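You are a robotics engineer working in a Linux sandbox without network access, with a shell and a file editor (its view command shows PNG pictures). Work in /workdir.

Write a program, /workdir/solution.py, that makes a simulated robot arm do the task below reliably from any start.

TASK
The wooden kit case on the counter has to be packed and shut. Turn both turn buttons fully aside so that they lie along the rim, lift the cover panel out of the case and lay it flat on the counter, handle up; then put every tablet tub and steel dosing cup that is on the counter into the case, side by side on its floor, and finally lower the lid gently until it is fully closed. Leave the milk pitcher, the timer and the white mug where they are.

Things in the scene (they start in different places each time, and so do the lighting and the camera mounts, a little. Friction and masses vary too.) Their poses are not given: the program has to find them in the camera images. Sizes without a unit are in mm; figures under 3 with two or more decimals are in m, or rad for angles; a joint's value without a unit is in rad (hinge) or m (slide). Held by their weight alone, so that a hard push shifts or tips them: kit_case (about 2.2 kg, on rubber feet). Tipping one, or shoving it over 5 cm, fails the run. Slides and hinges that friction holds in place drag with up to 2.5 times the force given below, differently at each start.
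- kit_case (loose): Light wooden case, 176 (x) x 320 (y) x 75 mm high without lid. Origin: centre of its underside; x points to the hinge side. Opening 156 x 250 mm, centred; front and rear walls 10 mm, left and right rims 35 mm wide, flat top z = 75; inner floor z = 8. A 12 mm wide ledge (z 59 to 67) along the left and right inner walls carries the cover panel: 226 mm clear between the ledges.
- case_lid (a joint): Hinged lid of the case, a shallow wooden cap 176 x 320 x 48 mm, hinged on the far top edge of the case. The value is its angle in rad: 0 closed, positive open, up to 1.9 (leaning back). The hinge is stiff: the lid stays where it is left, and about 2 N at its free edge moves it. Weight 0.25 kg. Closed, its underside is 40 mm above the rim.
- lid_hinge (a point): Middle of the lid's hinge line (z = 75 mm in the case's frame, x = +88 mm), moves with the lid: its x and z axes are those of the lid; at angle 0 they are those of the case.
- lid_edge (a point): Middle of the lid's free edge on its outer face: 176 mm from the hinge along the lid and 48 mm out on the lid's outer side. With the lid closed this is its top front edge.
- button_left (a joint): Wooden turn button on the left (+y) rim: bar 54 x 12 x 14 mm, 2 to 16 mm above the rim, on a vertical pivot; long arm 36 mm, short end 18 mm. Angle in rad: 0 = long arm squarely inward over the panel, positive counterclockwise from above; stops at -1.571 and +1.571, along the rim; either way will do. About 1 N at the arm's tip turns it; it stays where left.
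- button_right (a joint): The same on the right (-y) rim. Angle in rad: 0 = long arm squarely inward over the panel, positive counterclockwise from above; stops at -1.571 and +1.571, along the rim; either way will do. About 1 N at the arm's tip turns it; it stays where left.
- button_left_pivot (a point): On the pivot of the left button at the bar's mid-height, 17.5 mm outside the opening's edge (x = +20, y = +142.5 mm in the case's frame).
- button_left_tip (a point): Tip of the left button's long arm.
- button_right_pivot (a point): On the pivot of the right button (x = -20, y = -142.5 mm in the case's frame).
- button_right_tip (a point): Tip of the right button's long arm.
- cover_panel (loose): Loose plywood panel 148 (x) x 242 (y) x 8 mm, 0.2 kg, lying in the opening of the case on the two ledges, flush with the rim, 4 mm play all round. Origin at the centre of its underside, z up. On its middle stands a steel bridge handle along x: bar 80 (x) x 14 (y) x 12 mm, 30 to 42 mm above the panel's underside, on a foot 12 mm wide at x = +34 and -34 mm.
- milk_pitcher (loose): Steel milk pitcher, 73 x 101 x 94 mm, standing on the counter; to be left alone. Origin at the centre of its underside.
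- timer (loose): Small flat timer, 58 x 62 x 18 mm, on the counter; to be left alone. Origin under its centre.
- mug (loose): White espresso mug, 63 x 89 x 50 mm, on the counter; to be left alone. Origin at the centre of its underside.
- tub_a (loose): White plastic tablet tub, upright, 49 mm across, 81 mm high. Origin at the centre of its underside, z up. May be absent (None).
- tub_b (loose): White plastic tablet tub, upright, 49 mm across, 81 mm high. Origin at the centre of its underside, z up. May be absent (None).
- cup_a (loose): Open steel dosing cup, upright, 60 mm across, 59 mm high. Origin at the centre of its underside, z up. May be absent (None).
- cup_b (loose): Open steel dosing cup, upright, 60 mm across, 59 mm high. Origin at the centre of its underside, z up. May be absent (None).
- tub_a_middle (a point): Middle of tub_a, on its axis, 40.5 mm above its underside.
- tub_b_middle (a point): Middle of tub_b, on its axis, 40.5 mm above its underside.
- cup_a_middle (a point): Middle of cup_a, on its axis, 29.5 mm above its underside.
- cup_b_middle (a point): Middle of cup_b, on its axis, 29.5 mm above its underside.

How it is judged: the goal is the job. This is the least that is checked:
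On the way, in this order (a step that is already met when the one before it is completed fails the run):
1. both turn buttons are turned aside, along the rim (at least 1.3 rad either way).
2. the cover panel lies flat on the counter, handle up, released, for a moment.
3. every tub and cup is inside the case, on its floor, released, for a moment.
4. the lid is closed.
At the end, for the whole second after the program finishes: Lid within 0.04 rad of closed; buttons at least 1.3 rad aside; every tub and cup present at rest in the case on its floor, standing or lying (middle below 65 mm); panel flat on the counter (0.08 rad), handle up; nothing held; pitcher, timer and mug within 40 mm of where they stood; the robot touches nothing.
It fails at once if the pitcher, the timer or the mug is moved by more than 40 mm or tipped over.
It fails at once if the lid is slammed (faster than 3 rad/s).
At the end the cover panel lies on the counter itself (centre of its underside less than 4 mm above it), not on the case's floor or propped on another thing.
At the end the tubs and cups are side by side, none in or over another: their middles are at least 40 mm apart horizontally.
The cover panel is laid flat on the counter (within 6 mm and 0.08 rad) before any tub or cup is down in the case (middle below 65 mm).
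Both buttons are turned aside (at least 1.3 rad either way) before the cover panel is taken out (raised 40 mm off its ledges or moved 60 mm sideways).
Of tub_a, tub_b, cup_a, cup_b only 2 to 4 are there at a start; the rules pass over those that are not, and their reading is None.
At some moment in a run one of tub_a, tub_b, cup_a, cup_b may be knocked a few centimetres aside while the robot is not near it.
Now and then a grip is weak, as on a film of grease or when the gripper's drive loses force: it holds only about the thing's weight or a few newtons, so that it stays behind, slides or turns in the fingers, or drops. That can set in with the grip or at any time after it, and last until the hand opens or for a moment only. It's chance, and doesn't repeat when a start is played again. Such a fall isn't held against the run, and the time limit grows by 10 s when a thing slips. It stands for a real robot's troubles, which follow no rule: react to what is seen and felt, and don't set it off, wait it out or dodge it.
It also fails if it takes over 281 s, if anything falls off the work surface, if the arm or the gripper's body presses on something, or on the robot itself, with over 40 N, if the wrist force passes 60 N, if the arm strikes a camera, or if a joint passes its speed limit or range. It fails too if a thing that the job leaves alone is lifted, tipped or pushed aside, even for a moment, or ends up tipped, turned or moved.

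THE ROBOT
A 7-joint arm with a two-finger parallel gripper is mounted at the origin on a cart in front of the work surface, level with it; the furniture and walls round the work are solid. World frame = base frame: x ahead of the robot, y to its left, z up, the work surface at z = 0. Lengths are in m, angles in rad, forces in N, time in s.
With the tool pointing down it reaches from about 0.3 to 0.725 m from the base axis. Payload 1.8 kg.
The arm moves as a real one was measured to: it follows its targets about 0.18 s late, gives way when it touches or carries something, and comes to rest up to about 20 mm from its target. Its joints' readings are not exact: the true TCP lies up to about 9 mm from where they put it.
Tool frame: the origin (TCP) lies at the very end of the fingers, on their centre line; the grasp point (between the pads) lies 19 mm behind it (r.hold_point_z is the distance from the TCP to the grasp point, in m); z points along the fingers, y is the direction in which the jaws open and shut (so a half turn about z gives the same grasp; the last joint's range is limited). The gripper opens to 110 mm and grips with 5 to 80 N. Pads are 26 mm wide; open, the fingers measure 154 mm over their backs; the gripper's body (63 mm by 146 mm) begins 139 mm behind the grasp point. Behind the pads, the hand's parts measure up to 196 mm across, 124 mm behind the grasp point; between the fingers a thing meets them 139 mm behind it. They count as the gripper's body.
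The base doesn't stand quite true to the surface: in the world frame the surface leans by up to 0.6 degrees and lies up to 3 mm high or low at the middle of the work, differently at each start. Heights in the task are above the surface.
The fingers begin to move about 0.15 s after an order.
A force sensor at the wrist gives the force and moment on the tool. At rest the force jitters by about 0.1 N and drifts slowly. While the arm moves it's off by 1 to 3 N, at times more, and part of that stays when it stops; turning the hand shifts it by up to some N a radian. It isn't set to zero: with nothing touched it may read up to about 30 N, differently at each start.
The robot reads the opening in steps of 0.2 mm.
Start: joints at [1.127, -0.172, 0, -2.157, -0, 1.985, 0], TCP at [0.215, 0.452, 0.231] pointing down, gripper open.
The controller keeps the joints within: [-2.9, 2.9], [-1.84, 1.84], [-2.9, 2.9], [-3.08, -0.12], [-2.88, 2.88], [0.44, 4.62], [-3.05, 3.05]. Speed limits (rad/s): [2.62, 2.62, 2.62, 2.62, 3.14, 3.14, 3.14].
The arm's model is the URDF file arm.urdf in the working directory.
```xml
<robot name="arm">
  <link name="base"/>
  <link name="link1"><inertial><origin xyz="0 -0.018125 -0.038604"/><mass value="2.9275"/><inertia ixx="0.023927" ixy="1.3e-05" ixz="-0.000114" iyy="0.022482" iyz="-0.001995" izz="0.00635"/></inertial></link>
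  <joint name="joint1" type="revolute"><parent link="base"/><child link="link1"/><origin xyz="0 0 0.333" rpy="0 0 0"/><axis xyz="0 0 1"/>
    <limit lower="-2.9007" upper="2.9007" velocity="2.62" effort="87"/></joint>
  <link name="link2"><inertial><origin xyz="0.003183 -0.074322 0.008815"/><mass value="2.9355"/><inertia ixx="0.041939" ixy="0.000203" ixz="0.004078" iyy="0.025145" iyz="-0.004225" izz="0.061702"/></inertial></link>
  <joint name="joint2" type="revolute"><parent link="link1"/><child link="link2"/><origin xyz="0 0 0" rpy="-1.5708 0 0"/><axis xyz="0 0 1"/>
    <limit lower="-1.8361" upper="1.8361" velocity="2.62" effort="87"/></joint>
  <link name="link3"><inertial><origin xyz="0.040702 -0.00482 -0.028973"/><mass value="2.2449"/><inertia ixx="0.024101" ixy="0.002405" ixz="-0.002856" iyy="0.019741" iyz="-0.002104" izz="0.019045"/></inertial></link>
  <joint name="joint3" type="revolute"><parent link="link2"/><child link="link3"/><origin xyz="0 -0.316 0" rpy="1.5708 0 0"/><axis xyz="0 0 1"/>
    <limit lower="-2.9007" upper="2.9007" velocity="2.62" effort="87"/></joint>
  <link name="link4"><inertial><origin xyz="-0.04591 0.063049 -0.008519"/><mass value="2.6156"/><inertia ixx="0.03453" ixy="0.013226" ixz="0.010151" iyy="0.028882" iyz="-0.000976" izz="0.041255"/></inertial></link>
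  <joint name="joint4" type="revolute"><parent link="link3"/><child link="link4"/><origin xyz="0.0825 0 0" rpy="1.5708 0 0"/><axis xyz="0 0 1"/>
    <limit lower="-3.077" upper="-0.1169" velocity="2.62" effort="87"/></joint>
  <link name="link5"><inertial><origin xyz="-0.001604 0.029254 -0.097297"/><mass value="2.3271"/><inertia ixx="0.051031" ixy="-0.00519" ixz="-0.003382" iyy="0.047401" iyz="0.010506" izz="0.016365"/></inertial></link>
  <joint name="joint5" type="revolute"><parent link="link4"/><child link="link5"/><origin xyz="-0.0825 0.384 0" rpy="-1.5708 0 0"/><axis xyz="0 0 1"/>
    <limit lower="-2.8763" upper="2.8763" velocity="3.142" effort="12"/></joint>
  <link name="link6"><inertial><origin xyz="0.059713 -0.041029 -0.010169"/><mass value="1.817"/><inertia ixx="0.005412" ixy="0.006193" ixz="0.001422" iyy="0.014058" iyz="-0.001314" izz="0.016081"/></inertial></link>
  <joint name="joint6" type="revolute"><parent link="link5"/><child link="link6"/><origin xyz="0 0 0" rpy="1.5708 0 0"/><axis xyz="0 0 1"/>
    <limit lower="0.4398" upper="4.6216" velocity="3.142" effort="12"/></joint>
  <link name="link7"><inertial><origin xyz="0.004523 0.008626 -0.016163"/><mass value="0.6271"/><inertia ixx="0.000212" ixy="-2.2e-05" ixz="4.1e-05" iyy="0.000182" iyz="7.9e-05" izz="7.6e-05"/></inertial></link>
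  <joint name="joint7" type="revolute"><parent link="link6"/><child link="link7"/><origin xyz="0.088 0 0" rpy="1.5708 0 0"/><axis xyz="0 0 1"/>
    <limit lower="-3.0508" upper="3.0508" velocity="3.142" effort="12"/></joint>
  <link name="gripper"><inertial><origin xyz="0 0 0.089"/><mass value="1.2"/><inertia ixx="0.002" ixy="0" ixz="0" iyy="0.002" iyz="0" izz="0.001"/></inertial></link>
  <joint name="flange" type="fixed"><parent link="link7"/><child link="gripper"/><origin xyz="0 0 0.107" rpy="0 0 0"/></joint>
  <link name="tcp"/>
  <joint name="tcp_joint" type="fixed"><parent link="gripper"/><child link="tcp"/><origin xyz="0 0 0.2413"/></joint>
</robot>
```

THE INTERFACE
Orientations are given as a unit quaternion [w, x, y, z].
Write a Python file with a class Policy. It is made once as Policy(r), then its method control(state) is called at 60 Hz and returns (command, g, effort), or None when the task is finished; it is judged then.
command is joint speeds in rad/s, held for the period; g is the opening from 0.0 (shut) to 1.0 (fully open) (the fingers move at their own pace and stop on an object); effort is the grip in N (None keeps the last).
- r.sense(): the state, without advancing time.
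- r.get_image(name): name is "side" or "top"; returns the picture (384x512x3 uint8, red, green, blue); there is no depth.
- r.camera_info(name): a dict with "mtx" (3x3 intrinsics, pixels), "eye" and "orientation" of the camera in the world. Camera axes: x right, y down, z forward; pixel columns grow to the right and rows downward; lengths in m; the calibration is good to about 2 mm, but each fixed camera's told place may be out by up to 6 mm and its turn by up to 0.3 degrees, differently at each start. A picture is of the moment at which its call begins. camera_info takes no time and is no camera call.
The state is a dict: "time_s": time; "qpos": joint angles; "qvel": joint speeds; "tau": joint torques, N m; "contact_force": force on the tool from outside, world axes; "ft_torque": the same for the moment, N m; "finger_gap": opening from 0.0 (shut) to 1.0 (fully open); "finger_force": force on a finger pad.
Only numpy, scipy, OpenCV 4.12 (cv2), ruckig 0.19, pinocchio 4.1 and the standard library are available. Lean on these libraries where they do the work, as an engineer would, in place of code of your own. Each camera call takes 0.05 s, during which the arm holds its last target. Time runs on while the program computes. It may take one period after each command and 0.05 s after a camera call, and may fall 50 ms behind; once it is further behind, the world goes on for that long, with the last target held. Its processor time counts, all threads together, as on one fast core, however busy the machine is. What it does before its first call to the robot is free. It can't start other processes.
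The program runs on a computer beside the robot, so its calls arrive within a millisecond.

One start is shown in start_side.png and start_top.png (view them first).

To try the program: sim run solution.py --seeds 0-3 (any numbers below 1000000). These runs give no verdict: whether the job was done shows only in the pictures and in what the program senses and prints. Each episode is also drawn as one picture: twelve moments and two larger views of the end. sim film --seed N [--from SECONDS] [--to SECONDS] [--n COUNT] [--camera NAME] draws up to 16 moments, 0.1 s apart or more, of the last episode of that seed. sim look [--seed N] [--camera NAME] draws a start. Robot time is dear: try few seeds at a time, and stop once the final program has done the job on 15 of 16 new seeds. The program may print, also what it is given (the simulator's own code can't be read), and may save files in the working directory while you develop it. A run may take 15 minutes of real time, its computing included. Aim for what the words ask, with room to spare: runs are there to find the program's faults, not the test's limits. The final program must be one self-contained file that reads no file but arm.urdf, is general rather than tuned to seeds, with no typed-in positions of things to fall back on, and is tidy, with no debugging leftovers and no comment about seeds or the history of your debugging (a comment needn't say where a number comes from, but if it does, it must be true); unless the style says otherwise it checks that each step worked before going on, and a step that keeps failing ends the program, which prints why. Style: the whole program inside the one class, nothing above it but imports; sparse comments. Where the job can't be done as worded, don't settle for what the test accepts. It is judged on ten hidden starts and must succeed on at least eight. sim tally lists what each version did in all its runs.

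View /workdir/start_side.png

View /workdir/start_top.png

```bash
cd /workdir; ls -la; sim --help; nproc; python3 -c "import matplotlib; print(matplotlib.__version__)"; python3 -V; pip list 2>/dev/null
```

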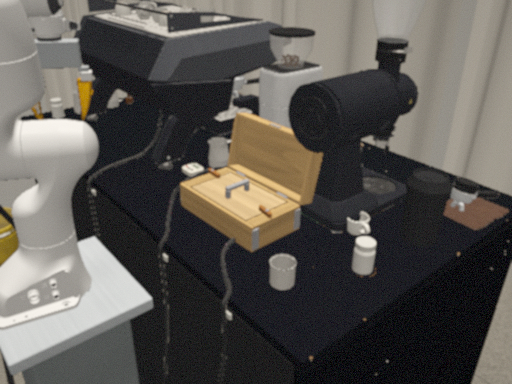

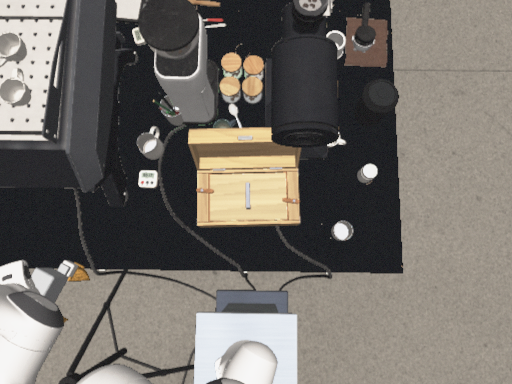

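```text
total 696
drwxr-xr-x  3 agent agent   4096 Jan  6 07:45 .
drwxr-xr-x 23 root  root    4096 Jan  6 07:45 ..
-rw-r--r--  1 agent agent   3548 Jan  1  1970 arm.urdf
drwxr-xr-x  2 agent agent   4096 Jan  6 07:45 pics
-rw-r--r--  1 agent agent 364942 Jan  1  1970 start_side.png
-rw-r--r--  1 agent agent 324859 Jan  1  1970 start_top.png
usage: sim [-h] {run,look,film,tally} ...

positional arguments:
  {run,look,film,tally}

options:
  -h, --help            show this help message and exit
4
Python 3.13.15
Traceback (most recent call last):
  File "<string>", line 1, in <module>
    import matplotlib; print(matplotlib.__version__)
    ^^^^^^^^^^^^^^^^^
ModuleNotFoundError: No module named 'matplotlib'
```

```bash
cd /workdir; for c in run look film tally; do sim $c --help; done; ls pics; for s in 0 1 2 3 4 5; do sim look --seed $s; done; ls pics
```

```text
usage: sim run [-h] [--seeds SEEDS] [--film] program

positional arguments:
  program

options:
  -h, --help     show this help message and exit
  --seeds SEEDS
  --film
usage: sim look [-h] [--seed SEED] [--camera CAMERA]

options:
  -h, --help       show this help message and exit
  --seed SEED
  --camera CAMERA
usage: sim film [-h] [--seed SEED] [--from START] [--to STOP] [--n N]
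                [--camera CAMERA]

options:
  -h, --help       show this help message and exit
  --seed SEED
  --from START
  --to STOP
  --n N
  --camera CAMERA
usage: sim tally [-h] [program]

positional arguments:
  program

options:
  -h, --help  show this help message and exit
picture: /workdir/pics/look_1.png
picture: /workdir/pics/look_2.png
picture: /workdir/pics/look_3.png
picture: /workdir/pics/look_4.png
picture: /workdir/pics/look_5.png
picture: /workdir/pics/look_6.png
look_1.png
look_2.png
look_3.png
look_4.png
look_5.png
look_6.png
```

View /workdir/pics/look_1.png

```bash
cd /workdir; python3 -c "
import cv2
for i in range(1,7): print(cv2.imread(f'pics/look_{i}.png').shape)"
```

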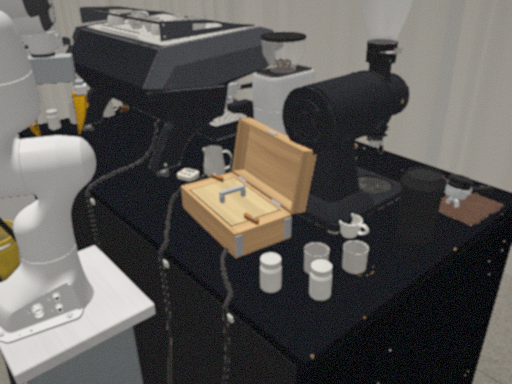

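```text
(384, 512, 3)
(384, 512, 3)
(384, 512, 3)
(384, 512, 3)
(384, 512, 3)
(384, 512, 3)
```

```bash
cd /workdir; mkdir -p data; cat > cap.py <<'E'
import numpy as np, pickle, time, os
class Policy:
    def __init__(s,r):
        s.r=r
    def control(s,st):
        r=s.r
        d={n:[r.get_image(n) for _ in range(4)] for n in('top','side')}
        d['info']={n:r.camera_info(n) for n in('top','side')}
        d['st']=st
        print(d['info'],st,r.hold_point_z,[a for a in dir(r) if not a.startswith('_')])
        pickle.dump(d,open(f'data/c{time.time():.3f}.pkl','wb'))
        return None
E
time sim run cap.py --seeds 0-0; ls data pics
```

```text
seed 0: ran (1.7 s)
  peaks (forces smoothed over 0.04 s; joint_speed as a share of its limit): {'wrist_N': 0.05, 'joint_speed': 0.0}
  printed:
    {'top': {'mtx': array([[423.54533421,   0.        , 257.75423326],
           [  0.        , 423.54533421, 184.11518216],
           [  0.        ,   0.        ,   1.        ]]), 'eye': array([ 0.30274184, -0.0150903 ,  1.38846463]), 'orientation': array([ 0.07321812, -0.70167574,  0.70522371, -0.07035468])}, 'side': {'mtx': array([[466.27158467,   0.        , 254.21706135],
           [  0.        , 466.27158467, 189.26437027],
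           [  0.        ,   0.        ,   1.        ]]), 'eye': array([-0.20149588, -0.93394277,  0.69776052]), 'orientation': array([-0.49316135,  0.79714082, -0.3030674 ,  0.17178051])}} {'time_s': 0.0, 'qpos': array([ 1.12698795e+00, -1.69039736e-01,  1.34075761e-05, -2.15697992e+00,
           -3.17048325e-08,  1.98513482e+00,  2.25510753e-05]), 'qvel': array([-0.00259717, -0.00119136, -0.00224353, -0.00020969,  0.00133725,
            0.00385717,  0.00051718]), 'tau': array([ -0.07302085, -27.58297096,  -0.24568177,  25.33814876,
             0.73768303,   2.67110501,   0.07399255]), 'contact_force': array([  6.85397995,  13.21121906, -22.13120693]), 'ft_torque': array([ 0.31355964, -0.40839406, -0.14893417]), 'finger_force': 0.0, 'finger_gap': 1.0004524886877828} 0.0189 ['PlanningError', 'camera_info', 'get_image', 'hold_point_z', 'sense']
1 run
data:
c1799221623.302.pkl

pics:
look_1.png
look_2.png
look_3.png
look_4.png
look_5.png
look_6.png

real	0m4.856s
user	0m0.029s
sys	0m0.011s
```

```bash
cd /workdir; sed -i '/print(/d' cap.py; sim run cap.py --seeds 1-23 | tail -5; ls data pics; cat > mont.py <<'E'
import pickle,glob,cv2,numpy as np
fs=sorted(glob.glob('data/c*.pkl'))
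D=[pickle.load(open(f,'rb')) for f in fs]
for k in range(0,24,12):
  T=[cv2.resize(d['top'][0][70:300,100:420,::-1],None,fx=1.5,fy=1.5,interpolation=cv2.INTER_CUBIC) for d in D[k:k+12]]
  cv2.imwrite(f'pics/m_top{k}.png',np.vstack([np.hstack(T[i:i+4]) for i in range(0,12,4)]))
  T=[cv2.resize(d['side'][0][90:330,110:430,::-1],None,fx=1.5,fy=1.5,interpolation=cv2.INTER_CUBIC) for d in D[k:k+12]]
  cv2.imwrite(f'pics/m_side{k}.png',np.vstack([np.hstack(T[i:i+4]) for i in range(0,12,4)]))
for d in D: print(d['info']['top']['eye'].round(3),d['info']['side']['eye'].round(3),d['info']['top']['mtx'][0,0].round(), np.std(d['top'][0].astype(float)-d['top'][1]))
E
python3 mont.py
```

```text
seed 22: ran (1.7 s)
  peaks (forces smoothed over 0.04 s; joint_speed as a share of its limit): {'wrist_N': 0.07, 'joint_speed': 0.0}
seed 23: ran (1.7 s)
  peaks (forces smoothed over 0.04 s; joint_speed as a share of its limit): {'wrist_N': 0.05, 'joint_speed': 0.0}
23 run
data:
c1799221623.302.pkl
c1799221637.015.pkl
c1799221637.023.pkl
c1799221637.279.pkl
c1799221637.281.pkl
c1799221642.655.pkl
c1799221643.695.pkl
c1799221644.045.pkl
c1799221644.353.pkl
c1799221649.612.pkl
c1799221650.351.pkl
c1799221650.383.pkl
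c1799221651.223.pkl
c1799221656.466.pkl
c1799221656.863.pkl
c1799221656.996.pkl
c1799221658.260.pkl
c1799221663.524.pkl
c1799221663.726.pkl
c1799221663.766.pkl
c1799221665.693.pkl
c1799221669.906.pkl
c1799221669.933.pkl
c1799221670.122.pkl

pics:
look_1.png
look_2.png
look_3.png
look_4.png
look_5.png
look_6.png
[ 0.303 -0.015  1.388] [-0.201 -0.934  0.698] 424.0 3.145083256373495
[ 0.312 -0.016  1.382] [-0.19  -0.922  0.733] 424.0 3.194812305088826
[ 0.314 -0.017  1.383] [-0.178 -0.925  0.73 ] 424.0 2.9816478996767213
[ 0.29 -0.03  1.4 ] [-0.209 -0.935  0.702] 424.0 3.1126118832977814
[ 0.286 -0.035  1.409] [-0.18  -0.935  0.71 ] 424.0 3.1715343072283604
[ 0.278 -0.031  1.408] [-0.172 -0.94   0.699] 424.0 3.115862026638675
[ 0.297 -0.019  1.377] [-0.203 -0.955  0.684] 424.0 3.129433278875631
[ 0.295 -0.04   1.411] [-0.194 -0.937  0.732] 424.0 2.7292266830476004
[ 0.283 -0.011  1.401] [-0.171 -0.92   0.719] 424.0 3.326333402965141
[ 0.284 -0.019  1.408] [-0.179 -0.947  0.715] 424.0 3.171528861210868
[ 0.274 -0.017  1.375] [-0.199 -0.93   0.702] 424.0 3.1804575517433733
[ 0.301 -0.029  1.415] [-0.182 -0.912  0.703] 424.0 2.8926899674555178
[ 0.275 -0.021  1.409] [-0.183 -0.94   0.721] 424.0 3.3644862991537483
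[ 0.312 -0.038  1.389] [-0.17  -0.951  0.706] 424.0 2.7112526838601574
[ 0.272 -0.019  1.378] [-0.172 -0.913  0.704] 424.0 2.9873273090988177
[ 0.28  -0.047  1.375] [-0.168 -0.953  0.706] 424.0 2.6399042441731053
[ 0.277 -0.02   1.413] [-0.166 -0.936  0.726] 424.0 3.151567829683713
[ 0.297 -0.022  1.377] [-0.193 -0.956  0.711] 424.0 2.7101342028996416
[ 0.276 -0.036  1.406] [-0.198 -0.919  0.695] 424.0 2.8994440547059734
[ 0.262 -0.034  1.404] [-0.203 -0.933  0.728] 424.0 3.1307922302772537
[ 0.301 -0.004  1.405] [-0.188 -0.94   0.734] 424.0 2.7726198639813275
[ 0.282 -0.013  1.41 ] [-0.192 -0.927  0.714] 424.0 3.160686460308993
[ 0.315 -0.024  1.419] [-0.176 -0.916  0.704] 424.0 2.7107141445775316
[ 0.311 -0.023  1.414] [-0.192 -0.948  0.714] 424.0 3.1390041677740887
```

View /workdir/pics/m_top0.png

View /workdir/pics/m_side0.png

View /workdir/pics/m_top12.png

View /workdir/pics/m_side12.png

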